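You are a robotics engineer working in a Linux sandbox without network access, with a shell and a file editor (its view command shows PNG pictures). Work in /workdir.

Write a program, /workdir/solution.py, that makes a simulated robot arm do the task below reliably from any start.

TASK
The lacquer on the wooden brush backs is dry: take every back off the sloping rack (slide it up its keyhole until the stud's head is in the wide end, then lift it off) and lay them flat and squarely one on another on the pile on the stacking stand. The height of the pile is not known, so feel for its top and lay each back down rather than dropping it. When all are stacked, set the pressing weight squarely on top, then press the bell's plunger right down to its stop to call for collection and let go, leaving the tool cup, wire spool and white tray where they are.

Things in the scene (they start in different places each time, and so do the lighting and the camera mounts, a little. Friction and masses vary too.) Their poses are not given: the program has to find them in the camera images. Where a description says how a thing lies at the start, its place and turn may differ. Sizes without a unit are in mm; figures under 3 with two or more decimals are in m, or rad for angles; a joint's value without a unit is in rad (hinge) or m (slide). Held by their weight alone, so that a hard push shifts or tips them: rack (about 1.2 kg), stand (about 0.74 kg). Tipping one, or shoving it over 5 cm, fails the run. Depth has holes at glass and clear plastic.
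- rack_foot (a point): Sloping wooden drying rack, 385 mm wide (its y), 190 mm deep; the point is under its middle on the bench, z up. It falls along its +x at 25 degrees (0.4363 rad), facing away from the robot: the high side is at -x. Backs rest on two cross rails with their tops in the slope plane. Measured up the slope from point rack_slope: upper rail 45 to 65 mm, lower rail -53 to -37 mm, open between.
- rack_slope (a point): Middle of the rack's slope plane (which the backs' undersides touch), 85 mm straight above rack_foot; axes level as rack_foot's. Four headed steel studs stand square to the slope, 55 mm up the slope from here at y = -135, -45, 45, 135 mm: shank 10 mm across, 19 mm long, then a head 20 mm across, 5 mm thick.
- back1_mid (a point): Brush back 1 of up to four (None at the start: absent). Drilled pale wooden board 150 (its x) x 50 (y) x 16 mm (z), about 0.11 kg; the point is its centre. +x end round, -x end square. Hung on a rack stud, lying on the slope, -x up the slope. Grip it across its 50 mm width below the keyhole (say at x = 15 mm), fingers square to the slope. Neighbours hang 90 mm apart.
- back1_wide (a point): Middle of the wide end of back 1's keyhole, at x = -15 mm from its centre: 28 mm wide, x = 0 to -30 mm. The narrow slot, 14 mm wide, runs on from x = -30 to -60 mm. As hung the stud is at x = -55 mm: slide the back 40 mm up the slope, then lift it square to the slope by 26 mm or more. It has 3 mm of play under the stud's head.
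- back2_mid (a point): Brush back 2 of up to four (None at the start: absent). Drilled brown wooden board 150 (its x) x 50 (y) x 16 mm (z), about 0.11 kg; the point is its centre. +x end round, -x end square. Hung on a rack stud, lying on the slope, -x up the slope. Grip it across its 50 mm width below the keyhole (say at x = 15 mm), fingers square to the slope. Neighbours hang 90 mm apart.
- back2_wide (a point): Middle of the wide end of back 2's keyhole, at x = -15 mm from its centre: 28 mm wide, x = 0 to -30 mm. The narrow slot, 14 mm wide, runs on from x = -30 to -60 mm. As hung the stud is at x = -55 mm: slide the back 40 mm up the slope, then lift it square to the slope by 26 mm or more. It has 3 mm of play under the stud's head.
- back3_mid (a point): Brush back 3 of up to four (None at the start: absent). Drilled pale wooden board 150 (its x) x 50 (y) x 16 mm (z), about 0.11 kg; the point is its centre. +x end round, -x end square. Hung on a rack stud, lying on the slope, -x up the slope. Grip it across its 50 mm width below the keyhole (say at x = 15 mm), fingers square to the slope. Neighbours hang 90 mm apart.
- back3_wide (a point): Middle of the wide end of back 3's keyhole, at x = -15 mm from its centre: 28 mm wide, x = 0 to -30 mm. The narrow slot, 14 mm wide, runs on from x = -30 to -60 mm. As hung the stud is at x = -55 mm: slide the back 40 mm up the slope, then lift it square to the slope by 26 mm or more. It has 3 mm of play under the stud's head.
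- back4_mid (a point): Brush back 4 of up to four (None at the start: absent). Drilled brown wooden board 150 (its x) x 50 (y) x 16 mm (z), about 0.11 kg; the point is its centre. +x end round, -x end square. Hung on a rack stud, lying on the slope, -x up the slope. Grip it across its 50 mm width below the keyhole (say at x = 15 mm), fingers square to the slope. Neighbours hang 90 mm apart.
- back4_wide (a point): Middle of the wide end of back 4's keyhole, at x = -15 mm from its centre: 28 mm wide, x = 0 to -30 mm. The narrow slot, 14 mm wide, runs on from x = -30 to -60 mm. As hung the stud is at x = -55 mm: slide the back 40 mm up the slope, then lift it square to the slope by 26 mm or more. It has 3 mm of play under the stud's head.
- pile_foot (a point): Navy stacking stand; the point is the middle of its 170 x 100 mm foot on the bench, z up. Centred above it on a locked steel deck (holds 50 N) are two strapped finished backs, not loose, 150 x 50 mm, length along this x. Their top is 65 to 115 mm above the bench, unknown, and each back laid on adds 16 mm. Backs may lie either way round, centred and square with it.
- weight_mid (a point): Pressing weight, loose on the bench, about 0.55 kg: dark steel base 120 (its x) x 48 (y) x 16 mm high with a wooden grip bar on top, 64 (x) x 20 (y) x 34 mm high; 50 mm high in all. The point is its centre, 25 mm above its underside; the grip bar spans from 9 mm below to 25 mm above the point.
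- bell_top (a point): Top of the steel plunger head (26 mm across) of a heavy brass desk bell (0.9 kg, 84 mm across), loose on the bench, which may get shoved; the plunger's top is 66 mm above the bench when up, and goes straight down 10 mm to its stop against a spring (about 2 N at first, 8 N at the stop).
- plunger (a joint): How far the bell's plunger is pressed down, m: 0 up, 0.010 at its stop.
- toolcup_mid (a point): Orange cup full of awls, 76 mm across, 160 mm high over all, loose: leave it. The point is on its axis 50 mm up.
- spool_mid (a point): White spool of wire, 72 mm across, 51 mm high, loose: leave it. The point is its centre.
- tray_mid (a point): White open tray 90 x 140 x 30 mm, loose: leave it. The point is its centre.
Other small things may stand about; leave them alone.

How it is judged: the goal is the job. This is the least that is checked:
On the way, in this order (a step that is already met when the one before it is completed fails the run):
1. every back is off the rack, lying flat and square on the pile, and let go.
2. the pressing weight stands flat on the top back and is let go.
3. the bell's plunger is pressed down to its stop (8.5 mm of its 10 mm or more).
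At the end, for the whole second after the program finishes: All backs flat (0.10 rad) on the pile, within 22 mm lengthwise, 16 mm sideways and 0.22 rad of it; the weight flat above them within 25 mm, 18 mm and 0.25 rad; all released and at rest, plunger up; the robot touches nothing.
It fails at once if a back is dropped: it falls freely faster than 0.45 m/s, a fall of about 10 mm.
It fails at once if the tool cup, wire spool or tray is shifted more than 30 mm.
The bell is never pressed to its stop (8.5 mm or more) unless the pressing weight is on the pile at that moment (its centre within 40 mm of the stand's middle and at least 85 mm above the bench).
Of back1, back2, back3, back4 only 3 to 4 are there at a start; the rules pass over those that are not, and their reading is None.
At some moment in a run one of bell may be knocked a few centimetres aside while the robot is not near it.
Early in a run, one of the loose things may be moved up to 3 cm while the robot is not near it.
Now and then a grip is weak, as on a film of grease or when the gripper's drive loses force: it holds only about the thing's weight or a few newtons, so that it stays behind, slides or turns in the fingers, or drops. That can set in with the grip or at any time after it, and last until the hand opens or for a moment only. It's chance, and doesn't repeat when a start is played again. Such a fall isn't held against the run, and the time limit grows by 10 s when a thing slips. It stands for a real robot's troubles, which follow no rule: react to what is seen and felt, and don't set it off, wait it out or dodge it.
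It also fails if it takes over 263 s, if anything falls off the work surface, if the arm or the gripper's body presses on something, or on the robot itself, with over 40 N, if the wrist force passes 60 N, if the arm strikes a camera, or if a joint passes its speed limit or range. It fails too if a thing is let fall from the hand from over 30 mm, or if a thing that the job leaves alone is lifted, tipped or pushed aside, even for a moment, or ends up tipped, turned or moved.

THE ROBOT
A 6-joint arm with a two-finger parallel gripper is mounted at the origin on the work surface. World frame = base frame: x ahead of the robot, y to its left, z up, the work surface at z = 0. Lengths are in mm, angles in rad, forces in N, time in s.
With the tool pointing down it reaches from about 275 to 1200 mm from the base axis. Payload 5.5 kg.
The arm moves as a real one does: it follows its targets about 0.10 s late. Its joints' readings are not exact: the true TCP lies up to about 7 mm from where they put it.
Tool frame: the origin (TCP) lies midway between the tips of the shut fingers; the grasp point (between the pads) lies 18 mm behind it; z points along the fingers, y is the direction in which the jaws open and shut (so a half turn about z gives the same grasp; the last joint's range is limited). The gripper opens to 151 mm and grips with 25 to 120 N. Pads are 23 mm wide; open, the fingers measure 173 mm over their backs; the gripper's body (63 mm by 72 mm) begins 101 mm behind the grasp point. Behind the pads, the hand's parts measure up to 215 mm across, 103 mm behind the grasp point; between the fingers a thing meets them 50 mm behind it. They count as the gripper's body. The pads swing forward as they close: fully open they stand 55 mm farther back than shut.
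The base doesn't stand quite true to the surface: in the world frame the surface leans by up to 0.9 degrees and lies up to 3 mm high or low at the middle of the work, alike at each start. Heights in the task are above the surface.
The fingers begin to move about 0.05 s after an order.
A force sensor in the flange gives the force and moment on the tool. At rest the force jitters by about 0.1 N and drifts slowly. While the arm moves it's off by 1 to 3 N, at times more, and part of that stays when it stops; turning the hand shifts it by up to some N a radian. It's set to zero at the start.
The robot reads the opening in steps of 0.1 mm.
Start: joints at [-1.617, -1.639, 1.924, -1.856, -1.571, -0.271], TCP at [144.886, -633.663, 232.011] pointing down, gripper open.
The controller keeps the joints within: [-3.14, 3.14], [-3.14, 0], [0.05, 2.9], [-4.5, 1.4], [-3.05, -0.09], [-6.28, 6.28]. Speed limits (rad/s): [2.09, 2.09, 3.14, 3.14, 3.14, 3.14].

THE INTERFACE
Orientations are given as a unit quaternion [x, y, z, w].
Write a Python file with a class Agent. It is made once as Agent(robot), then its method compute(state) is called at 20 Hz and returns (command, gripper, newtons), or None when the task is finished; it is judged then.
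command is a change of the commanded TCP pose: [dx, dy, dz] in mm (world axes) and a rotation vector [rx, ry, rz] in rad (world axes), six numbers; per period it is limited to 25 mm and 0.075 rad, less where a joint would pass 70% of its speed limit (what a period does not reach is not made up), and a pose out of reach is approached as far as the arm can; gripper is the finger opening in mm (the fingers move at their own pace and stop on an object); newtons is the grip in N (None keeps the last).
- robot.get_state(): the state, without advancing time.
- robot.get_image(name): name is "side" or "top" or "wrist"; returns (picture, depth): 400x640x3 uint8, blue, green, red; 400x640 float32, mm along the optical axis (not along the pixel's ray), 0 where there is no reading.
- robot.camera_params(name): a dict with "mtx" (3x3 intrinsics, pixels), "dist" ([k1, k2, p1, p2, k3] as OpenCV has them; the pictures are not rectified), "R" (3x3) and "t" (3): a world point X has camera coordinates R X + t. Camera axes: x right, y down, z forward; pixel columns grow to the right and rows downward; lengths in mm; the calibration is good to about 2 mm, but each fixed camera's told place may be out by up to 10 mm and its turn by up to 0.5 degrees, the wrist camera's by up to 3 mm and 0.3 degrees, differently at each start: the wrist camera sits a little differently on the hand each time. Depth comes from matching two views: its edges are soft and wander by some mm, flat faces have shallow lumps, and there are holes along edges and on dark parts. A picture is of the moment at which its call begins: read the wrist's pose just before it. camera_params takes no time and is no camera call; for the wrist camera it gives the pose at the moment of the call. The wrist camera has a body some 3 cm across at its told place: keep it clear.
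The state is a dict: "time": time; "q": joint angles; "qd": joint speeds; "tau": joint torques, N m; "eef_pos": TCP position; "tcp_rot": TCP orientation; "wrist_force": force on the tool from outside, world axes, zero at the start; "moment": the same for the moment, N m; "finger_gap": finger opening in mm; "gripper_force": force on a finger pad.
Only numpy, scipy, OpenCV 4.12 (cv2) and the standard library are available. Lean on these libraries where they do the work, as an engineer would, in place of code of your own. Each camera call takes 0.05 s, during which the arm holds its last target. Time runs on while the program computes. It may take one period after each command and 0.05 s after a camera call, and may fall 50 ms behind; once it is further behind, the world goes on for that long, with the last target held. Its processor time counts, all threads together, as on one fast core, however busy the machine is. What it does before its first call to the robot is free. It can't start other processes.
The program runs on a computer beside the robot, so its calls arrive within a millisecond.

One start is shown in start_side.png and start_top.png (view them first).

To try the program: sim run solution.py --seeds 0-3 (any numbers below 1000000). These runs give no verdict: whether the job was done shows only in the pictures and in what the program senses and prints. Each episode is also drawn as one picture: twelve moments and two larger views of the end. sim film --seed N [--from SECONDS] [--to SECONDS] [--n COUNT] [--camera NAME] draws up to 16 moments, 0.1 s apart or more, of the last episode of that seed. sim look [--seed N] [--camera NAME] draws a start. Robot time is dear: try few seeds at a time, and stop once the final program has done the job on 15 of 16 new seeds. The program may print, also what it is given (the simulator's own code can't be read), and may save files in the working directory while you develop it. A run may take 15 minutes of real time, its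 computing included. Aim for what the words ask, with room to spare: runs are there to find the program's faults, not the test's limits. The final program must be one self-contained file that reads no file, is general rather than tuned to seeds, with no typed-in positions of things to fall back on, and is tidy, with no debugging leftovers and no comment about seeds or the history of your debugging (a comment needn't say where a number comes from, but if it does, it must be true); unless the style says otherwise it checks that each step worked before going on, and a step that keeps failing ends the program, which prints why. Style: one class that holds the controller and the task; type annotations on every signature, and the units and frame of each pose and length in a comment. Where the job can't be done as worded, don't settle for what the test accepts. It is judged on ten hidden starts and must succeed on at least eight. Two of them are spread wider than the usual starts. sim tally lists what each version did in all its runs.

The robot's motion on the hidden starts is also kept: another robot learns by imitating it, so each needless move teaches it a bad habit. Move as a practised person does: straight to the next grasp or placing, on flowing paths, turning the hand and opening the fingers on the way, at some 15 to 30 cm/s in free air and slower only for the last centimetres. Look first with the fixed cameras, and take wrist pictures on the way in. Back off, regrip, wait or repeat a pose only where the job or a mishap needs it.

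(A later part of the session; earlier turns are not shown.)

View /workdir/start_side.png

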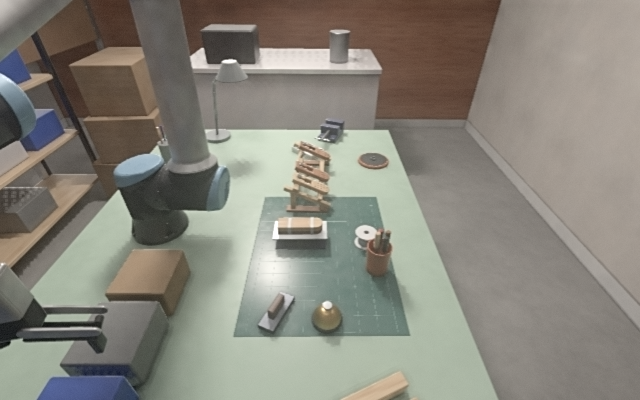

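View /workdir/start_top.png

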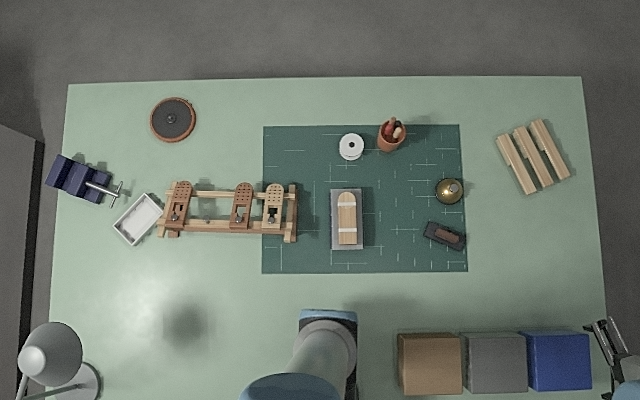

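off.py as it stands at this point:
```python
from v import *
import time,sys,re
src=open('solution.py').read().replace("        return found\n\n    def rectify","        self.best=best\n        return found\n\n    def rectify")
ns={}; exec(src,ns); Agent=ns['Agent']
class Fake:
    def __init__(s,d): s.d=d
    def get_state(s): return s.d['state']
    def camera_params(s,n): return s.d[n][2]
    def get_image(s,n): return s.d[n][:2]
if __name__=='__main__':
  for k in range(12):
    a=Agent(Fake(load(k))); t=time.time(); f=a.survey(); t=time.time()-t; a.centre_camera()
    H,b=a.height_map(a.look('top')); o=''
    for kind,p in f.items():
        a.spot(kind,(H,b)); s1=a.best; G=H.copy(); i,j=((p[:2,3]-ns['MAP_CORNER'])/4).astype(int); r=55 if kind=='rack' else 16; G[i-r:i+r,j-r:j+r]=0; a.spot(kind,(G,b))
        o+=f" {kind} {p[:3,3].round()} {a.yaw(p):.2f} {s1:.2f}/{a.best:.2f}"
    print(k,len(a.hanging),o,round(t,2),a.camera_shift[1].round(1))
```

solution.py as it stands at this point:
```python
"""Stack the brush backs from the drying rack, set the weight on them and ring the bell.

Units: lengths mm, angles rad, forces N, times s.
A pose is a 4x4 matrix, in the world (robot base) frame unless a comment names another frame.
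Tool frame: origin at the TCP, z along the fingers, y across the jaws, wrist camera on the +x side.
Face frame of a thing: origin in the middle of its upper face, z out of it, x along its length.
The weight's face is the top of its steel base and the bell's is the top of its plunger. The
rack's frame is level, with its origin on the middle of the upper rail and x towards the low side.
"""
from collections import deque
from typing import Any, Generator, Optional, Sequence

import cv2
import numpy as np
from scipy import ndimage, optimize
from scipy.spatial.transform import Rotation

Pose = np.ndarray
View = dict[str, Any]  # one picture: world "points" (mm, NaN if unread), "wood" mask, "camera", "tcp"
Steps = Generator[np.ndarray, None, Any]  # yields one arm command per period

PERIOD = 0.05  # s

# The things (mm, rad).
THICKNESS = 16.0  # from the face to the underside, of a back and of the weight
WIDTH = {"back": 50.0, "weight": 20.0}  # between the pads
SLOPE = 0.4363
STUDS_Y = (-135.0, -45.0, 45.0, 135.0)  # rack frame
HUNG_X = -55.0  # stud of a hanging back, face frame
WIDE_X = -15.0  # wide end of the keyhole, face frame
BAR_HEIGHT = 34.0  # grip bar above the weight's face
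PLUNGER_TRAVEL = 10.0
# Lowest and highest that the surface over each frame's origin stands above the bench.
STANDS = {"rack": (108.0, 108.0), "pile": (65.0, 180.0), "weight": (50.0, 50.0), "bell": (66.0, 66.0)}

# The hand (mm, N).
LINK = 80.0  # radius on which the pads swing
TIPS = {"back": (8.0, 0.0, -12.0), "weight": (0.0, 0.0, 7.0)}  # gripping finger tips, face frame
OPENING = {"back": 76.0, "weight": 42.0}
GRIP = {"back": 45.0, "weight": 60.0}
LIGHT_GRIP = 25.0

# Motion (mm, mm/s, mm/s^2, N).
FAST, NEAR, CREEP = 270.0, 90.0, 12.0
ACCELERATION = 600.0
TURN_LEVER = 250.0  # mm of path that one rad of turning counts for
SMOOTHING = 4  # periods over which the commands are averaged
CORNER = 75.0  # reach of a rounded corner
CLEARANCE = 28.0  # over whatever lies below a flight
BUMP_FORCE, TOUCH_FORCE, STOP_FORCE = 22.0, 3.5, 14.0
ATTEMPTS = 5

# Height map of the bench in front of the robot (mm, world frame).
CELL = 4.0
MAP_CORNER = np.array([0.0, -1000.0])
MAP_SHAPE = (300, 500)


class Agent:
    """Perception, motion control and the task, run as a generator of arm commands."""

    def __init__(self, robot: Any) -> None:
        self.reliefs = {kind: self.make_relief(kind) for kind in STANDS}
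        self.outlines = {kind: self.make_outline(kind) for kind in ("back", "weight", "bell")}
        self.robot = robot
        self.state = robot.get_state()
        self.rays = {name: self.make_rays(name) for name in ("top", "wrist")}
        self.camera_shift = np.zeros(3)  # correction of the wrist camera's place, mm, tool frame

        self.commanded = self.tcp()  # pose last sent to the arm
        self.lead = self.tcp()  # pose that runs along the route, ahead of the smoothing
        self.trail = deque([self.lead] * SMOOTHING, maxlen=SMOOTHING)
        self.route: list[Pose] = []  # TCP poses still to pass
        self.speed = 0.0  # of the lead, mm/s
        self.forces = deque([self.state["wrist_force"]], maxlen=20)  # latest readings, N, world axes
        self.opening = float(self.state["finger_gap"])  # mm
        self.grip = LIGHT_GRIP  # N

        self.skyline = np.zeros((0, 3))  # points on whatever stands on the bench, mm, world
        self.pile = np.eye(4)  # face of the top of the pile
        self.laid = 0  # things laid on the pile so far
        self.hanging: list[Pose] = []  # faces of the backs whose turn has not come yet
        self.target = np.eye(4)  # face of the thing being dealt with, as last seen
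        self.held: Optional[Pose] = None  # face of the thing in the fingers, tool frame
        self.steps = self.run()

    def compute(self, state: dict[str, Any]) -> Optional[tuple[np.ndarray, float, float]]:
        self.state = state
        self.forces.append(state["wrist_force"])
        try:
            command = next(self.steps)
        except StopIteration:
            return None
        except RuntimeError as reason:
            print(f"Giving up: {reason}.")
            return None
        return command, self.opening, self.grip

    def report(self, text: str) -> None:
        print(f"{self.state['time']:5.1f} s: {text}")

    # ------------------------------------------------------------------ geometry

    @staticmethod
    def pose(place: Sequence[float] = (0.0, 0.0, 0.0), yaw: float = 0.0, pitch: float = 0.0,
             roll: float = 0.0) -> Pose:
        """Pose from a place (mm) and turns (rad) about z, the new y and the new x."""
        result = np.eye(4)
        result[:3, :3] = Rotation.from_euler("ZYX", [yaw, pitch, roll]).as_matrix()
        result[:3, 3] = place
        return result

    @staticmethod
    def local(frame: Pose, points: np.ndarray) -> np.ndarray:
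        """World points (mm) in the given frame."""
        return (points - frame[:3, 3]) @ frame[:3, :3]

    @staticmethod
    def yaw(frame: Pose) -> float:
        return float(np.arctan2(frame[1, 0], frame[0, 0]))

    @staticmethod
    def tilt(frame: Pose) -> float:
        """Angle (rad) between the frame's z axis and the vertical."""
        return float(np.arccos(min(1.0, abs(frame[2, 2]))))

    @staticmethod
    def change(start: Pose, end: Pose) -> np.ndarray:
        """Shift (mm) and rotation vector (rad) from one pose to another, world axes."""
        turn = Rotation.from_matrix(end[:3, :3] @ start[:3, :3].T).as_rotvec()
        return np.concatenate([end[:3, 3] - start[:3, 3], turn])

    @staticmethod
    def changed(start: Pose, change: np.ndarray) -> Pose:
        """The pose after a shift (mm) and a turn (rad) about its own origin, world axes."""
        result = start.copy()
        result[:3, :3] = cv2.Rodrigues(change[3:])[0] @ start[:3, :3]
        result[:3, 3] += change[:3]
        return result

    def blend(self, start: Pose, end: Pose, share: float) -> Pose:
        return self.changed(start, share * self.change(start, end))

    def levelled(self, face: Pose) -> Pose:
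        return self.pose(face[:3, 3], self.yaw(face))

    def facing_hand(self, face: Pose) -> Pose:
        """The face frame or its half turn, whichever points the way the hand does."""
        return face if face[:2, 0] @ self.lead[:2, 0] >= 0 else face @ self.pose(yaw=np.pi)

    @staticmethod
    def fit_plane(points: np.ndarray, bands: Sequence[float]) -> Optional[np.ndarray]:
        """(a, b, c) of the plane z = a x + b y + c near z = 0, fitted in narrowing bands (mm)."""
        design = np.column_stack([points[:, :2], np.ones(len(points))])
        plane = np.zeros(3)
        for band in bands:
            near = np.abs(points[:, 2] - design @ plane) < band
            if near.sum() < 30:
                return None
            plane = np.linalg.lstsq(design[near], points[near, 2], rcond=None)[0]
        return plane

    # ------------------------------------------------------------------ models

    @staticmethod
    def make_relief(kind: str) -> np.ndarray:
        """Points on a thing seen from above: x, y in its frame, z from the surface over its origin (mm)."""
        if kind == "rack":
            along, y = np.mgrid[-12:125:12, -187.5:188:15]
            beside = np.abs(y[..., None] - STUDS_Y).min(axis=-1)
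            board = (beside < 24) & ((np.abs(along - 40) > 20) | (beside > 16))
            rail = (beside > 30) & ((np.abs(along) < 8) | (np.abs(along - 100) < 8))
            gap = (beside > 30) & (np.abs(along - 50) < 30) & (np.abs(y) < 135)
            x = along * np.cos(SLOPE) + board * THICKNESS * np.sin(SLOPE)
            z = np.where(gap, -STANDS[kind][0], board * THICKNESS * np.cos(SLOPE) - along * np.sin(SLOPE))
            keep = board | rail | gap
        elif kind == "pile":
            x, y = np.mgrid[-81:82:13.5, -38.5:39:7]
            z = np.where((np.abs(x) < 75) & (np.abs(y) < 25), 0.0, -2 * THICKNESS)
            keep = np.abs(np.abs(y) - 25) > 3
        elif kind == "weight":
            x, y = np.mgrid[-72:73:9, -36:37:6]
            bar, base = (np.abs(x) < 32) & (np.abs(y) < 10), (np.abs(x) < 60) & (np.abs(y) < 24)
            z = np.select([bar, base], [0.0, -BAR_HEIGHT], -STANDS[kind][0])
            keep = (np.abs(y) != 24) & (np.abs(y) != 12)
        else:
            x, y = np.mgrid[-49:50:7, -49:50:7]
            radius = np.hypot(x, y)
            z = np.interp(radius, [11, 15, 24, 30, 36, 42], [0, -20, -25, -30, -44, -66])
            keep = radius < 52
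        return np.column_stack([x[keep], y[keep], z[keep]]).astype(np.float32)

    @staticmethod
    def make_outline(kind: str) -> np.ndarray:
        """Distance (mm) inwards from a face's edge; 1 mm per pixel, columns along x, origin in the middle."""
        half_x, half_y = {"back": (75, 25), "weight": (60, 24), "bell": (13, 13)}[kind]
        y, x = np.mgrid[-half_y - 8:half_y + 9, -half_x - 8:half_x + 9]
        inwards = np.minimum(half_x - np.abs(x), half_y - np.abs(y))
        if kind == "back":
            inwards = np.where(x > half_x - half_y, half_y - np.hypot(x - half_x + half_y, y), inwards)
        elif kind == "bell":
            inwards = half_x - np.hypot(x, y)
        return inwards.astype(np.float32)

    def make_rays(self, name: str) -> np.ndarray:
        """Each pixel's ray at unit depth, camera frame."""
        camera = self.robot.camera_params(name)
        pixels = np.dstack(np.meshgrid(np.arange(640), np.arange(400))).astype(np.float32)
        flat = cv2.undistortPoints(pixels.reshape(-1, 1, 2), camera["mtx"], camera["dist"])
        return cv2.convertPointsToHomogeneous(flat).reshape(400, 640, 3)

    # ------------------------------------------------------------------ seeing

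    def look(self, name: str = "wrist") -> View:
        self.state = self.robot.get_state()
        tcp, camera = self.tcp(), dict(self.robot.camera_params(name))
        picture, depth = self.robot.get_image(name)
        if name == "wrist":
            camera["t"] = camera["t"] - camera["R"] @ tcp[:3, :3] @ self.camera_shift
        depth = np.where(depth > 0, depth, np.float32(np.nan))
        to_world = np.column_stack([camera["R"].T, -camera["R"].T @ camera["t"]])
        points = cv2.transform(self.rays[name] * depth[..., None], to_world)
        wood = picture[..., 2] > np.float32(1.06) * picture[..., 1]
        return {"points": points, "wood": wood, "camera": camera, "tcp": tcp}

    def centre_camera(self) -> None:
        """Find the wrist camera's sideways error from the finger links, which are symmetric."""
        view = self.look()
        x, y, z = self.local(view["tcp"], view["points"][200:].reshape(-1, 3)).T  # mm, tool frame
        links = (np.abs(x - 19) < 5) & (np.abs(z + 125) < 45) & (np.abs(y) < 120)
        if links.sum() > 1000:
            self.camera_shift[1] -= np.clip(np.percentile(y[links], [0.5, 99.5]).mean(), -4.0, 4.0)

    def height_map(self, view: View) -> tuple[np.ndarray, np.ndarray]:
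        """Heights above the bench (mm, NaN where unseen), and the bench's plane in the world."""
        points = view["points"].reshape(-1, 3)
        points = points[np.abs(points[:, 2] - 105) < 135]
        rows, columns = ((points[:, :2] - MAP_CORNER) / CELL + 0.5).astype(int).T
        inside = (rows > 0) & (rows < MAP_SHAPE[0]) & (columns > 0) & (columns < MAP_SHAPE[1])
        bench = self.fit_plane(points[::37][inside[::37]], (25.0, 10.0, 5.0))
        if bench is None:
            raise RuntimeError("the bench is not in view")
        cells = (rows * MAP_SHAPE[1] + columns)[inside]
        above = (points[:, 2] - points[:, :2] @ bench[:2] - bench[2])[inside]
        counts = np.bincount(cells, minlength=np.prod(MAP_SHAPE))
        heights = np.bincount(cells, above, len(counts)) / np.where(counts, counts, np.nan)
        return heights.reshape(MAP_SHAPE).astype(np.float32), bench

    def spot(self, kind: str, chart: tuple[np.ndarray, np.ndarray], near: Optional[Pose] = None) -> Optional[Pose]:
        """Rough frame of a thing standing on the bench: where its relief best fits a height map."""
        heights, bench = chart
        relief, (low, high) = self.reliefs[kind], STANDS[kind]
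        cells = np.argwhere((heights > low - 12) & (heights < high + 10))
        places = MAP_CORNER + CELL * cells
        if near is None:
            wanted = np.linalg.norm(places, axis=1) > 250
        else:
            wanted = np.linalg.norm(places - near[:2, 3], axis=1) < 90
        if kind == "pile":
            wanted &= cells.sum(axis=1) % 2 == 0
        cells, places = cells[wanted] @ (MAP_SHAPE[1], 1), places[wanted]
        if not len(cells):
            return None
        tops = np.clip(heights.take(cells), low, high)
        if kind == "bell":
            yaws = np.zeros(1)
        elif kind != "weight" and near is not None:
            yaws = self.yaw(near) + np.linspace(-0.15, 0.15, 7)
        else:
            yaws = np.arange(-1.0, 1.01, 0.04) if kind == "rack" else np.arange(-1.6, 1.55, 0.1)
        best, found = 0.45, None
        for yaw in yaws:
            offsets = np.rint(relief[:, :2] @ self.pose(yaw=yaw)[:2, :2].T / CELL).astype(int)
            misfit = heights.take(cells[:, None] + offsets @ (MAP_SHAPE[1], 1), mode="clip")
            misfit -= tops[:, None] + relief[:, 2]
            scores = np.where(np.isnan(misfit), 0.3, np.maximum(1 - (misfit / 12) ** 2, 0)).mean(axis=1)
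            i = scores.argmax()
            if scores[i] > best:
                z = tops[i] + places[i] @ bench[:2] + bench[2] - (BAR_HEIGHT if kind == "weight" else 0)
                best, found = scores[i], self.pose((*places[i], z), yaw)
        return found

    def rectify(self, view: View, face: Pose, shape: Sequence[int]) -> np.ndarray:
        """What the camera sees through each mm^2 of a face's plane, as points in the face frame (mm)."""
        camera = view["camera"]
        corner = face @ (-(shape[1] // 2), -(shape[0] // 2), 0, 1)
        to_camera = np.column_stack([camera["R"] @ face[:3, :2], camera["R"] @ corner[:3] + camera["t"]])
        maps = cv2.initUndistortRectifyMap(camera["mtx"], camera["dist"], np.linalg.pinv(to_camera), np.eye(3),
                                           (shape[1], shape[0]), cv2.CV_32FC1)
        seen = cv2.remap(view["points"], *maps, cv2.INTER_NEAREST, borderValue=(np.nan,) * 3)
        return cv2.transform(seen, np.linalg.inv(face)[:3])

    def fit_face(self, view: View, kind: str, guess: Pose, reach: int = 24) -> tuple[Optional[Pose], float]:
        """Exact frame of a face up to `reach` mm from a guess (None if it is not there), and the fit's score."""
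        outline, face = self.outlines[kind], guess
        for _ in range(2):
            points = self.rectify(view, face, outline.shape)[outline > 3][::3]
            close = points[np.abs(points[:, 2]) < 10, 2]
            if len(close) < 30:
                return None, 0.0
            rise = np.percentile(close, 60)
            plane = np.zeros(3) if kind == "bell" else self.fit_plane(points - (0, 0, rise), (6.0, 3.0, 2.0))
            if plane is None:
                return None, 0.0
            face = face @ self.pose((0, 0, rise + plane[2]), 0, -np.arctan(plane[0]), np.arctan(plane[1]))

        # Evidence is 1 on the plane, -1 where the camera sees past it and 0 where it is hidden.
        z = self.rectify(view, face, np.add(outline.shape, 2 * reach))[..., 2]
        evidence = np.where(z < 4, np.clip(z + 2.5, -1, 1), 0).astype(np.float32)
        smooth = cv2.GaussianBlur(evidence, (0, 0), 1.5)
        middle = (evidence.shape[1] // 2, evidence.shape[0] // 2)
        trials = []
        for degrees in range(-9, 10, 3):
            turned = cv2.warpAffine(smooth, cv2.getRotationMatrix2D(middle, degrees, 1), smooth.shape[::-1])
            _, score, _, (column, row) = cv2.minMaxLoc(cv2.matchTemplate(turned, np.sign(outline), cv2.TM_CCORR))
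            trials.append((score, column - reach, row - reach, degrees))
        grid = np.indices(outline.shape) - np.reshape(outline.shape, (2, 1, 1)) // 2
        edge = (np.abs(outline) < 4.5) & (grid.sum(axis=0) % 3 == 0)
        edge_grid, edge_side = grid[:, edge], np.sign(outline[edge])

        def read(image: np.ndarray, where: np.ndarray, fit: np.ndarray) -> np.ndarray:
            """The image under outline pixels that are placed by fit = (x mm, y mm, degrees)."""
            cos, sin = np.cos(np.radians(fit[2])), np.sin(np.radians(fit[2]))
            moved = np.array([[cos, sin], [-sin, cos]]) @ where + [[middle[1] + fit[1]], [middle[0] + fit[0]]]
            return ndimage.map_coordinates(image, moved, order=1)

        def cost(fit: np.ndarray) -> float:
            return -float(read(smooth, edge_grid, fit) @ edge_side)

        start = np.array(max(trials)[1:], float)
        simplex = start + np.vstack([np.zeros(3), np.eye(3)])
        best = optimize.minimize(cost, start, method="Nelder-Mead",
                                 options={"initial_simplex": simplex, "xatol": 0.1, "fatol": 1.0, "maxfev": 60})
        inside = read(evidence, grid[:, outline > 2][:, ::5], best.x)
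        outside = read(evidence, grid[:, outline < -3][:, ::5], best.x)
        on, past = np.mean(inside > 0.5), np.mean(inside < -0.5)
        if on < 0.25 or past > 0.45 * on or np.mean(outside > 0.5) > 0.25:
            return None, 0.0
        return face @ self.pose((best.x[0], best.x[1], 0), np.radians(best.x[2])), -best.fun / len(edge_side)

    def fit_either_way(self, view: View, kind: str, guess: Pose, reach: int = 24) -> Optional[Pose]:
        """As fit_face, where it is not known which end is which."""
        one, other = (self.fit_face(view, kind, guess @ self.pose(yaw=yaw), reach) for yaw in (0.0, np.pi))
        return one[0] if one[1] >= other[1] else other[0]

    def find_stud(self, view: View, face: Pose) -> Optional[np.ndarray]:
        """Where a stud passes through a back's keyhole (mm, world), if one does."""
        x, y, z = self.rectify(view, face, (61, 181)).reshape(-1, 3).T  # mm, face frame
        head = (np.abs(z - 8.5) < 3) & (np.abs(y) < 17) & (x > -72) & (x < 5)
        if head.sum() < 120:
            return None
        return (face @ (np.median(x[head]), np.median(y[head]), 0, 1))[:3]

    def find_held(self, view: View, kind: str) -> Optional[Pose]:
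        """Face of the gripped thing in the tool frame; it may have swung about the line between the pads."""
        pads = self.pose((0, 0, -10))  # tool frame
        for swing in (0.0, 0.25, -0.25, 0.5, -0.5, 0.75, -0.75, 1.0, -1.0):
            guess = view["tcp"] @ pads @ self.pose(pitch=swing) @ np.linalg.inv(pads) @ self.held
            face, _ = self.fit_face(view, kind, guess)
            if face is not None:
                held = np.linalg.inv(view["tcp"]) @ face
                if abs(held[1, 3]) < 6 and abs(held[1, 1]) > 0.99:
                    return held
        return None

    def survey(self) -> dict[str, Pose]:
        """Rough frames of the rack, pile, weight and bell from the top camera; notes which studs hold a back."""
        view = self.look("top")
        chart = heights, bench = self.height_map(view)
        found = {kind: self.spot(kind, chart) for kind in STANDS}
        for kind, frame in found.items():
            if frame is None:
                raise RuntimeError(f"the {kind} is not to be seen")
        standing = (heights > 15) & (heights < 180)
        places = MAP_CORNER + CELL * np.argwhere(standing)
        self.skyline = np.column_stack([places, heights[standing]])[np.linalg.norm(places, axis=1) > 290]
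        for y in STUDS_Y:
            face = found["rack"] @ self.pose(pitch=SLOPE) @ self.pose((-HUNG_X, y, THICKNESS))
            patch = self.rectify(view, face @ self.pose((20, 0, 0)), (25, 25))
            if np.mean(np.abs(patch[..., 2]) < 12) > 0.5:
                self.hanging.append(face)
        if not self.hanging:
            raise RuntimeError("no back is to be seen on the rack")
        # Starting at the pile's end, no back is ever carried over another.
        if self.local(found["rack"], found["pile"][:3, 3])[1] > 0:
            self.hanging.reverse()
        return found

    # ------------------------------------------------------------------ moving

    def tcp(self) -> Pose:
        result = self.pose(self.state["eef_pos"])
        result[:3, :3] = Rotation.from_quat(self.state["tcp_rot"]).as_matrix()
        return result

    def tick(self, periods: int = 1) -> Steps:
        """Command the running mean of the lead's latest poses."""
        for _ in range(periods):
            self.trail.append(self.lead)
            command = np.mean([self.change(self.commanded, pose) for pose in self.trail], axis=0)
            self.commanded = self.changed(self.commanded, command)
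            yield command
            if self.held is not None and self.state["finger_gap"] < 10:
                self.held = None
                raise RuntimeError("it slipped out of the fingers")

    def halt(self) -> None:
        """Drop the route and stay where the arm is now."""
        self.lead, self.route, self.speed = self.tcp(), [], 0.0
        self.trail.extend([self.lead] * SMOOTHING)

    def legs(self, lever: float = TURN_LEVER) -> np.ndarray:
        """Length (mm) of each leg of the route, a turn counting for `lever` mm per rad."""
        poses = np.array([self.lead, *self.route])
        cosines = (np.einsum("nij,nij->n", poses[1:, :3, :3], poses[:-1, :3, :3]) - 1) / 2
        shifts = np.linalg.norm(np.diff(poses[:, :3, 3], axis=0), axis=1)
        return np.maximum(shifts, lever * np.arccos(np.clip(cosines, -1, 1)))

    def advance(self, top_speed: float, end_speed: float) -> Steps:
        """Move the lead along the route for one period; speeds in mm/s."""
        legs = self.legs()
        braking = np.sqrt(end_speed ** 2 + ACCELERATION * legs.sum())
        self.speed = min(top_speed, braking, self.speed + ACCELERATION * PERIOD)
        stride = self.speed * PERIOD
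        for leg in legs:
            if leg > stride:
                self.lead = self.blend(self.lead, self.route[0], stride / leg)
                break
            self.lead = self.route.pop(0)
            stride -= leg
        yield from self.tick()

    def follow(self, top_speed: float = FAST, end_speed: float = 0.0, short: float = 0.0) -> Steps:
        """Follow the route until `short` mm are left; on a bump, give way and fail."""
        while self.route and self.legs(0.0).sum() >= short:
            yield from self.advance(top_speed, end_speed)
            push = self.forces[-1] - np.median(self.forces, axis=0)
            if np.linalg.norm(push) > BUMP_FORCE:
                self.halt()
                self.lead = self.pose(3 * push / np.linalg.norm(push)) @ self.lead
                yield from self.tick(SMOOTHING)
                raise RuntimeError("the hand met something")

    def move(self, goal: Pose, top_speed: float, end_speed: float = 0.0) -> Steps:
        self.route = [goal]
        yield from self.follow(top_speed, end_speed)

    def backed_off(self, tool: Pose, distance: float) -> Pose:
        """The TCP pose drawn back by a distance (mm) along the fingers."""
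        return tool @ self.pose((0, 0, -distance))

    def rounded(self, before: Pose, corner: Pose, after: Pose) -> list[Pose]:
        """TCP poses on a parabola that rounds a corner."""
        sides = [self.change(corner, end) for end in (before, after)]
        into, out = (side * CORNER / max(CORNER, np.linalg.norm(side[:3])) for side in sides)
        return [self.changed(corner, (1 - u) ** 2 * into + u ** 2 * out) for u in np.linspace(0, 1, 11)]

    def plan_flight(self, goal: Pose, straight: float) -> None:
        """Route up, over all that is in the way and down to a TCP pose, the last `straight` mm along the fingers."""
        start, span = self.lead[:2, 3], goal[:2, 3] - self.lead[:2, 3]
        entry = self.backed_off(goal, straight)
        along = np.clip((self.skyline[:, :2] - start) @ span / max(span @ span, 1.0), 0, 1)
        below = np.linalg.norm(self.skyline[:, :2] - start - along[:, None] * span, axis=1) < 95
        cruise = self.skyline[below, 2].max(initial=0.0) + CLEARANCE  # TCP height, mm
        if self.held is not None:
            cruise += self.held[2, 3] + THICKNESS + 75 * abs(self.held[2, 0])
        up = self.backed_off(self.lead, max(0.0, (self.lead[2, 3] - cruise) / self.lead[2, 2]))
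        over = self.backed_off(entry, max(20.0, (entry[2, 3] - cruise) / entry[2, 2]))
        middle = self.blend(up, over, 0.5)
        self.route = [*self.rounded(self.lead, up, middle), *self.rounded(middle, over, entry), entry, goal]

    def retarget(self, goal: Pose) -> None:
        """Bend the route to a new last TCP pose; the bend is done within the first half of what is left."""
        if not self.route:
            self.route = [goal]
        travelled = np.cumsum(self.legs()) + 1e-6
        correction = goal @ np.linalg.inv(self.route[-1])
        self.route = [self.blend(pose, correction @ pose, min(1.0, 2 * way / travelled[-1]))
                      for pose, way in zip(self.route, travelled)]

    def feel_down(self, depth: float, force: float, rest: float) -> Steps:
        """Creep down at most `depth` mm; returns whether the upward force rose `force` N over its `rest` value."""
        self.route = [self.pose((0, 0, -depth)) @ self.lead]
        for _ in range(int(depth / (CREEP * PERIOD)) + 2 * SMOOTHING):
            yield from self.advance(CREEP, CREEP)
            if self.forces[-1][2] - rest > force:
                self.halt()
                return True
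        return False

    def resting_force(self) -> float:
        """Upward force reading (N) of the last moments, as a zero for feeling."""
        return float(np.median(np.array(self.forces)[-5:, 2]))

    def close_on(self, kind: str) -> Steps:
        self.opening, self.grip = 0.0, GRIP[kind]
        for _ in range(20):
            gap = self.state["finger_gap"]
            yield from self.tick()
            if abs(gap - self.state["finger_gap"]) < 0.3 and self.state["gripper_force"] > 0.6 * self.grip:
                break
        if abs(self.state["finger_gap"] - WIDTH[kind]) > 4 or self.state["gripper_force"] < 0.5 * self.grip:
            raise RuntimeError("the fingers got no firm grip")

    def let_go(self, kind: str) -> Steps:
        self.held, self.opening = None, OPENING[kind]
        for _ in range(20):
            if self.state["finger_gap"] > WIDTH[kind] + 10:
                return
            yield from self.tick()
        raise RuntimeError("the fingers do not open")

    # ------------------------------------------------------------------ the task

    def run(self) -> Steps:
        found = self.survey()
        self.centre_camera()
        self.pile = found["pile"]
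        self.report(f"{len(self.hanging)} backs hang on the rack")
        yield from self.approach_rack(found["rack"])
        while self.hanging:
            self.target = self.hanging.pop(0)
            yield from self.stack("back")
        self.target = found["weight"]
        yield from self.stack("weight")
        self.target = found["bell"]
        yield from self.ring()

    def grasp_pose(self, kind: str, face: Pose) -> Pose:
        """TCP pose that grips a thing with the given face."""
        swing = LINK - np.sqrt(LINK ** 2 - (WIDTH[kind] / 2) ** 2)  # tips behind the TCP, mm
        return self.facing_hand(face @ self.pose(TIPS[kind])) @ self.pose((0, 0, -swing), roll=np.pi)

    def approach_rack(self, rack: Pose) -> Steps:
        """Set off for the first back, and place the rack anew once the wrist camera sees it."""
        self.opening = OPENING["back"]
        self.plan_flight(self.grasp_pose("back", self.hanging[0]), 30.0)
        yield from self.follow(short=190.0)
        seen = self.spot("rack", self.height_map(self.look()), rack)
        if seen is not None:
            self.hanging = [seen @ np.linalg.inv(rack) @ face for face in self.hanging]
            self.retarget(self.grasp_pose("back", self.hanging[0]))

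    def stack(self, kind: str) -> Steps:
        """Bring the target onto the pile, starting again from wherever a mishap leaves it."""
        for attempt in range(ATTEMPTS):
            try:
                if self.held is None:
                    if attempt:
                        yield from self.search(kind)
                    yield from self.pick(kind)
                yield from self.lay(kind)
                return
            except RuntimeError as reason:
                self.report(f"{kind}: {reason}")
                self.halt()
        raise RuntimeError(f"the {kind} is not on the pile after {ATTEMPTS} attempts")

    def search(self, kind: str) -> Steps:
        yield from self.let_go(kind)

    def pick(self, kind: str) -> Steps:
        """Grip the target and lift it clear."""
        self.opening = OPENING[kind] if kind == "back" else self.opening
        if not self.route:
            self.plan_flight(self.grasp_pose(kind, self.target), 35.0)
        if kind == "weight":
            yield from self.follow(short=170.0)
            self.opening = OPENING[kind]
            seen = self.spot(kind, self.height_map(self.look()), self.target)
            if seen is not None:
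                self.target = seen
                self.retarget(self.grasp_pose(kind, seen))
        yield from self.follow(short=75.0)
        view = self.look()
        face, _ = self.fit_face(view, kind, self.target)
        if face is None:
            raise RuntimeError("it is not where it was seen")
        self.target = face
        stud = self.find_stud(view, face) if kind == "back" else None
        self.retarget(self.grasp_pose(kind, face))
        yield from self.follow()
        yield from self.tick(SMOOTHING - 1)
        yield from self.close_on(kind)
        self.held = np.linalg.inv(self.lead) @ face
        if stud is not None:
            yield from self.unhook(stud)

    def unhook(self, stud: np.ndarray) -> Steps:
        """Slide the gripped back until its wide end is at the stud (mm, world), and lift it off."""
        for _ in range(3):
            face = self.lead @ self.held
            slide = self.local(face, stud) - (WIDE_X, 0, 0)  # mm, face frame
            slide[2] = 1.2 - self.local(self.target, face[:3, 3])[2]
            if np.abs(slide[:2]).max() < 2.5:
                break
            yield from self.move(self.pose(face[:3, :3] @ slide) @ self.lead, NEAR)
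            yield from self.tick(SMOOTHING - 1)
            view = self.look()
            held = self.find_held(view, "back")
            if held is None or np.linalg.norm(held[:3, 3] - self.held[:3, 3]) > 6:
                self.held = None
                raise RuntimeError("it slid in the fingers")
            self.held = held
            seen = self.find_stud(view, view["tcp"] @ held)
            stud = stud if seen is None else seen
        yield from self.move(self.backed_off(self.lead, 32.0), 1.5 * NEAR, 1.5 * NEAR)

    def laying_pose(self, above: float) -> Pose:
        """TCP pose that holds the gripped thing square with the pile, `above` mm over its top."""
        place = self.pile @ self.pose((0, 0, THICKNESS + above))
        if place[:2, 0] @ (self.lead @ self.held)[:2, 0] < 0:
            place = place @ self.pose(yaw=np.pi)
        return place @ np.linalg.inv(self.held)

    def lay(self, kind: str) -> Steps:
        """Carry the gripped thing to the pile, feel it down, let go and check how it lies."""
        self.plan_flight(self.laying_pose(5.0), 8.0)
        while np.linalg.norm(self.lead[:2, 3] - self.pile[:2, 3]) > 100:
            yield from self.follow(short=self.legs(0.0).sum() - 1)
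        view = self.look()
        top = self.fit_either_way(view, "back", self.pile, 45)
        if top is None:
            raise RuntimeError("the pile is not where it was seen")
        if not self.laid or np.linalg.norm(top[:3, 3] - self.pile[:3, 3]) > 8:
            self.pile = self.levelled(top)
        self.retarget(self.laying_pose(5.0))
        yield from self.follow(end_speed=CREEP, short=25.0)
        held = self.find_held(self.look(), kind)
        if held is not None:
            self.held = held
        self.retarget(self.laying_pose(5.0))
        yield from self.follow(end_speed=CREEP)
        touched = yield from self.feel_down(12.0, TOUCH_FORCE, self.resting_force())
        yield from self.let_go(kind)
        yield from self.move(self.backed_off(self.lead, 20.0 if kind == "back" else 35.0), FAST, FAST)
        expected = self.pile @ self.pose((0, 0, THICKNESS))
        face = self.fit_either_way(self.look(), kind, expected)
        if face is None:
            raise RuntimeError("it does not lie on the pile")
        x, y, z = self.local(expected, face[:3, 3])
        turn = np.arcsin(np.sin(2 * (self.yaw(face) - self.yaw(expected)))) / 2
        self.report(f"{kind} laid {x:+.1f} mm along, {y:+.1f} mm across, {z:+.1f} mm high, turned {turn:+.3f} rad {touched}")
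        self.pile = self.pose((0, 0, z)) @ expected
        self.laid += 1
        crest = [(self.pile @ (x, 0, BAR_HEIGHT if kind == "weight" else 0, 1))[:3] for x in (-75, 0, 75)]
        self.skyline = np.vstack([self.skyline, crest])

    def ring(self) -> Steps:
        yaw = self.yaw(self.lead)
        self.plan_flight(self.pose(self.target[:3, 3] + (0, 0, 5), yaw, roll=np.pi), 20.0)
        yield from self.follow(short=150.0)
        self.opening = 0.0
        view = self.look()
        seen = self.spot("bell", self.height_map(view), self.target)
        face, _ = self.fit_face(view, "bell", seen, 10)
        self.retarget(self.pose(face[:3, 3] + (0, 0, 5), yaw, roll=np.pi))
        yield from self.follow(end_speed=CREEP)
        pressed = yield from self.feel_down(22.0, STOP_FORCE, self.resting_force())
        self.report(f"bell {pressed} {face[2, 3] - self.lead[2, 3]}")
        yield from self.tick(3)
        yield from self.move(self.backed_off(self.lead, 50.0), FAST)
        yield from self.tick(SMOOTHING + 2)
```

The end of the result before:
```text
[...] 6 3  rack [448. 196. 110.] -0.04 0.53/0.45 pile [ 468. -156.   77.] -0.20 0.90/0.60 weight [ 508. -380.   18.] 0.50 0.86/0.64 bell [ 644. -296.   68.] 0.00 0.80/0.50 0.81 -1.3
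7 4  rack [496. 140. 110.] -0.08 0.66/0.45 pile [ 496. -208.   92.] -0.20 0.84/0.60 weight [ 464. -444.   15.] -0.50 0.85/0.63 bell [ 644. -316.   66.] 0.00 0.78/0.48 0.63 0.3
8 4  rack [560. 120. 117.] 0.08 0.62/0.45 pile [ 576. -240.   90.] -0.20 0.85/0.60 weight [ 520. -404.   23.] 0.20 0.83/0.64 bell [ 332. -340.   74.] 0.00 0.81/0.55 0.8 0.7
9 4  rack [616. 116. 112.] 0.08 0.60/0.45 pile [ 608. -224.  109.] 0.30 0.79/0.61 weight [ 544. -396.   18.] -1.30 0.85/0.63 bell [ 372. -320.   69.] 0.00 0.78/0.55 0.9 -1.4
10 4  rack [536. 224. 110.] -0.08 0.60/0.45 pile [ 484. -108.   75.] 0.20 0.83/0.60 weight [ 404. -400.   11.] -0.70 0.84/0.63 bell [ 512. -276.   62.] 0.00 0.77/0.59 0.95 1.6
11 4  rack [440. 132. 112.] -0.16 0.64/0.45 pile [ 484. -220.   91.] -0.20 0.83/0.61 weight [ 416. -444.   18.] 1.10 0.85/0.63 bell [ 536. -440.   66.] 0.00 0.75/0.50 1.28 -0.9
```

```bash
cd /workdir; python3 - <<'E'
s=open('solution.py').read()
a=s.index("    @staticmethod\n    def make_relief"); b=s.index("    @staticmethod\n    def make_outline")
s=s[:a]+'''    @staticmethod
    def make_relief(kind: str) -> tuple[np.ndarray, np.ndarray]:
        """Points on and round a thing as seen from above, and each one's share in each of its parts.

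        The points' x and y are in the thing's frame and z counts from the surface over its origin (mm).
        """
        if kind == "rack":
            along, y = np.mgrid[-12.5:126:12.5, -180:181:15]
            beside = np.abs(y[..., None] - STUDS_Y).min(axis=-1)
            board = (beside < 20) & (np.abs(along - 40) > 20)
            rail = (beside > 35) & ((along == 0) | (along == 100))
            gap = (beside > 35) & (np.abs(along - 50) < 30) & (np.abs(y) < 135)
            x = along * np.cos(SLOPE) + board * THICKNESS * np.sin(SLOPE)
            z = np.where(gap, -STANDS[kind][0], board * THICKNESS * np.cos(SLOPE) - along * np.sin(SLOPE))
            parts = [board & (along < 40), board & (along > 40), rail | gap]
        elif kind == "pile":
            x, y = np.mgrid[-82.2:83:13.7, -40:41:10]
            top = (np.abs(x) < 75) & (np.abs(y) < 25)
            z = np.where(top, 0.0, -2 * THICKNESS)
            parts = [top, ~top & (y > 0), ~top & (y <= 0)]
        elif kind == "weight":
            x, y = np.mgrid[-72:73:9, -30:31:6]
            bar, base = (np.abs(x) < 32) & (np.abs(y) < 13), (np.abs(x) < 60) & (np.abs(y) < 25)
            z = np.select([bar, base], [0.0, -BAR_HEIGHT], -STANDS[kind][0])
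            parts = [bar & (np.abs(y) < 10), base & ~bar & (np.abs(y) < 22), ~base]
        else:
            x, y = np.mgrid[-49:50:7, -49:50:7]
            radius = np.hypot(x, y)
            z = np.interp(radius, [11, 15, 24, 30, 36, 42], [0, -20, -25, -30, -44, -66])
            parts = [radius < 11, (radius > 15) & (radius < 38), (radius > 44) & (radius < 54)]
        member = np.stack(parts, axis=-1)
        keep = member.any(axis=-1)
        points = np.column_stack([x[keep], y[keep], z[keep]])
        return np.float32(points), np.float32(member[keep] / member[keep].sum(axis=0))

'''+s[b:]
s=s.replace("relief, (low, high) = self.reliefs","(relief, shares), (low, high) = self.reliefs")
s=s.replace("""            scores = np.where(np.isnan(misfit), 0.3, np.maximum(1 - (misfit / 12) ** 2, 0)).mean(axis=1)
""","""            agreement = cv2.patchNaNs(np.maximum(1 - (misfit / 12) ** 2, 0), 0.3)
            scores = np.cbrt((agreement @ shares).prod(axis=1))
""")
s=s.replace('if kind == "pile":\n            wanted','if kind != "bell":\n            wanted').replace("axis=1) < 90","axis=1) < (40 if kind == \"rack\" else 100)")
open('solution.py','w').write(s)
E
sed -i 's/^ns={}/src=src.replace("best, found = 0.45","best, found = 0.05")\nns={}/' off.py; python3 off.py
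cat > hooks.py <<'E'

import pickle as _pk, time as _t, os as _os
_Base=Agent
class Agent(_Base):
    def __init__(s,robot):
        s.L=[];s.V=[];s.F=[]
        super().__init__(robot)
        s.tag=abs(int(robot.camera_params('top')['t'][0]*1000)); print('tag',s.tag)
    def look(s,name='wrist'):
        v=super().look(name); v['t']=s.state['time']; s.V.append(v); return v
    def fit_face(s,view,kind,guess,reach=24):
        r=super().fit_face(view,kind,guess,reach); s.F.append((len(s.V)-1,kind,guess,r)); return r
    def find_held(s,view,kind):
        r=super().find_held(view,kind)
        if VERB: print('   held %.1f'%s.state['time'],None if r is None else (r[:3,3].round(1),s.change(s.held,r).round(3)))
        return r
    def find_stud(s,view,face):
        r=super().find_stud(view,face)
        if VERB: print('   stud %.1f'%s.state['time'],None if r is None else s.local(face,r).round(1),face[:3,3].round(1),round(s.yaw(face),3),round(s.tilt(face),3))
        return r
    def compute(s,st):
        t=_t.process_time()
        try: c=super().compute(st)
        except Exception:
            import traceback; print(traceback.format_exc()); c=None
        g=s.steps; names=[]
        while g is not None and hasattr(g,'gi_code'): names.append(g.gi_code.co_name); g=g.gi_yieldfrom
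        s.L.append((st,s.commanded,'/'.join(names[1:-1]),_t.process_time()-t))
        if c is None: _pk.dump((s.L,s.V,s.F),open('/workdir/data/run_%d.pkl'%s.tag,'wb')); return None
        return fault(s,c,names)
def fault(s,c,names): return c
VERB=1
E
cat > lg.py <<'E'
import pickle,sys,numpy as np
np.set_printoptions(suppress=True,linewidth=200)
L,V,F=pickle.load(open('data/run_%s.pkl'%sys.argv[1],'rb')); a,b=map(float,sys.argv[2:4]); k=int(sys.argv[4]) if len(sys.argv)>4 else 1
for st,c,n,t in L[::k]:
    if a<=st['time']<=b: print('%.2f'%st['time'],st['eef_pos'].round(1),(c[:3,3]-st['eef_pos']).round(1),st['wrist_force'].round(1),round(st['finger_gap'],1),round(st['gripper_force']),n,int(t*1000))
E
cat solution.py hooks.py > dev.py; sim run dev.py --seeds 0
```

```text
0 4  rack [468. 244. 116.] -0.16 0.76/0.28 pile [ 448. -104.  100.] -0.20 0.83/0.38 weight [ 512. -280.   20.] 0.50 0.81/0.53 bell [ 388. -332.   70.] 0.00 0.81/0.43 0.33 -1.4
1 3  rack [588. 116. 111.] 0.16 0.63/0.28 pile [ 572. -244.   88.] -0.20 0.70/0.39 weight [ 544. -408.   12.] 0.90 0.83/0.56 bell [ 372. -240.   66.] 0.00 0.78/0.47 0.32 1.6
2 4  rack [596. 140. 117.] -0.16 0.75/0.27 pile [ 604. -212.  110.] 0.00 0.64/0.38 weight [ 448. -320.   22.] 0.10 0.85/0.54 bell [ 552. -436.   71.] 0.00 0.76/0.43 0.33 -0.8
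3 4  rack [416. 240. 115.] 0.04 0.77/0.30 pile [ 432. -112.   85.] -0.10 0.77/0.37 weight [ 628. -284.   22.] -0.90 0.78/0.53 bell [ 488. -344.   73.] 0.00 0.80/0.43 0.29 -0.6
4 4  rack [512. 144. 101.] -0.16 0.80/0.28 pile [ 460. -212.   88.] 0.20 0.74/0.38 weight [ 484. -436.    6.] -0.70 0.82/0.54 bell [ 600. -352.   56.] 0.00 0.85/0.46 0.32 -0.4
5 3  rack [552. 120. 105.] -0.08 0.75/0.27 pile [ 544. -256.   99.] -0.10 0.68/0.38 weight [ 536. -408.   10.] 0.90 0.78/0.55 bell [ 380. -260.   62.] 0.00 0.78/0.43 0.39 -1.1
6 3  rack [444. 188. 110.] -0.04 0.70/0.29 pile [ 468. -156.   77.] -0.20 0.80/0.38 weight [ 508. -380.   18.] 0.50 0.82/0.54 bell [ 644. -296.   68.] 0.00 0.82/0.50 0.27 -1.3
7 4  rack [496. 144. 110.] -0.08 0.79/0.28 pile [ 504. -208.   90.] -0.20 0.76/0.37 weight [ 460. -444.   15.] -0.50 0.78/0.54 bell [ 648. -320.   66.] 0.00 0.77/0.45 0.32 0.3
8 4  rack [560. 112. 117.] 0.08 0.83/0.27 pile [ 576. -240.   90.] -0.20 0.73/0.38 weight [ 524. -404.   22.] 0.00 0.78/0.54 bell [ 332. -336.   74.] 0.00 0.86/0.44 0.32 0.7
9 4  rack [616. 112. 112.] 0.08 0.75/0.25 pile [ 604. -228.  107.] 0.20 0.63/0.37 weight [ 540. -396.   18.] -1.30 0.77/0.52 bell [ 372. -320.   69.] 0.00 0.79/0.45 0.35 -1.4
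10 4  rack [540. 220. 110.] -0.12 0.77/0.30 pile [ 488. -104.   75.] 0.20 0.77/0.37 weight [ 408. -400.   11.] -0.70 0.76/0.54 bell [ 512. -276.   62.] 0.00 0.82/0.44 0.41 1.6
11 4  rack [440. 128. 112.] -0.16 0.83/0.27 pile [ 484. -220.   91.] -0.20 0.73/0.37 weight [ 416. -440.   18.] 1.10 0.78/0.54 bell [ 536. -440.   66.] 0.00 0.78/0.41 0.31 -0.9
seed 0: stopped at 40.98 s: the program stopped with an error, or used up its computing time (40.98 s, 0.13 s of it while the program computed)
  peaks (forces smoothed over 0.04 s; joint_speed as a share of its limit): {'wrist_N': 22.56, 'joint_speed': 0.43}
  printed:
    Traceback (most recent call last):
      File "/workdir/dev.py", line 700, in compute
        if c is None: _pk.dump((s.L,s.V,s.F),open('/workdir/data/run_%d.pkl'%s.tag,'wb')); return None
                      ~~~~~~~~^^^^^^^^^^^^^^^^^^^^^^^^^^^^^^^^^^^^^^^^^^^^^^^^^^^^^^^^^^^
    OSError: [Errno 27] File too large
    tag 1012
      0.2 s: 4 backs hang on the rack
       stud 3.6 [-53.7   0.7  -0. ] [500.5  91.4 108.4] -0.171 0.433
       held 5.5 (array([ 25. ,  -0.7, -15. ]), array([ 3.2987e+01, -6.8000e-01,  1.0460e+00,  2.0000e-03,  0.0000e+00,
           -0.0000e+00]))
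      5.5 s: back: it slid in the fingers
       stud 6.2 [-54.2  -0.6   0. ] [500.7  92.4 108.5] -0.171 0.435
       held 8.0 (array([ -7.8,  -0.5, -15.4]), array([ 0.24 , -0.5  ,  0.633,  0.   , -0.001, -0.008]))
       stud 8.0 [-16.6  -0.7   0. ] [467.2  98.  124.8] -0.163 0.435
       held 9.4 (array([ -7.8,  -0.5, -15.4]), array([ 0.   , -0.   , -0.006,  0.003,  0.002,  0.   ]))
     10.8 s: back laid +0.0 mm along, -0.5 mm across, +0.4 mm high, turned -0.008 rad True
       stud 12.0 [-54.5   0.3  -0. ] [516.8 180.  108.9] -0.172 0.434
       held 13.8 (array([ -7.9,  -0.4, -15.5]), array([ 0.094, -0.408,  0.535,  0.007,  0.001, -0.008]))
       stud 13.8 [-16.6   0.1  -0. ] [483.2 186.5 125.5] -0.164 0.433
       held 15.5 (array([ -7.9,   0. , -15.5]), array([ 0.028,  0.445, -0.068, -0.001,  0.001, -0.008]))
     16.9 s: back laid +0.0 mm along, +0.0 mm across, +0.1 mm high, turned +0.000 rad True
       stud 18.4 [-54.2  -0.1  -0. ] [532.4 269.1 109.5] -0.178 0.434
       held 20.2 (array([ -7.9,  -0.2, -15.5]), array([ 0.139, -0.232,  0.553,  0.004,  0.   , -0.013]))
       stud 20.2 [-16.6   0.2   0. ] [499.  275.3 125.9] -0.164 0.433
       held 22.2 (array([ -7.9,  -0.2, -15.4]), array([ 0.   , -0.   ,  0.007,  0.003,  0.   , -0.   ]))
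     23.6 s: back laid +0.0 mm along, +0.0 mm across, +0.0 mm high, turned -0.000 rad True
       stud 25.6 [-54.3   0.7   0. ] [548.5 357.6 110.1] -0.16 0.431
       held 27.4 (array([ -8. ,  -0.2, -15.4]), array([ 0.024, -0.203,  0.62 ,  0.015, -0.001, -0.003]))
       stud 27.4 [-16.6   0.7  -0. ] [514.9 363.9 126.4] -0.156 0.432
       held 29.8 (array([ -8. ,  -0.2, -15.4]), array([ 0.   ,  0.001, -0.04 ,  0.   , -0.   , -0.   ]))
     31.1 s: back laid +0.0 mm along, +0.0 mm across, +0.0 mm high, turned +0.000 rad True
       held 34.9 (array([0.2, 0.3, 6.8]), array([ 0.207,  0.298,  0.475,  0.005, -0.007, -0.013]))
     36.4 s: weight laid +1.0 mm along, -0.0 mm across, +0.2 mm high, turned +0.000 rad True
     39.9 s: bell True 13.086786626300494
seed 0 drawn, picture: /workdir/pics/film_14_0.png
1 run
```

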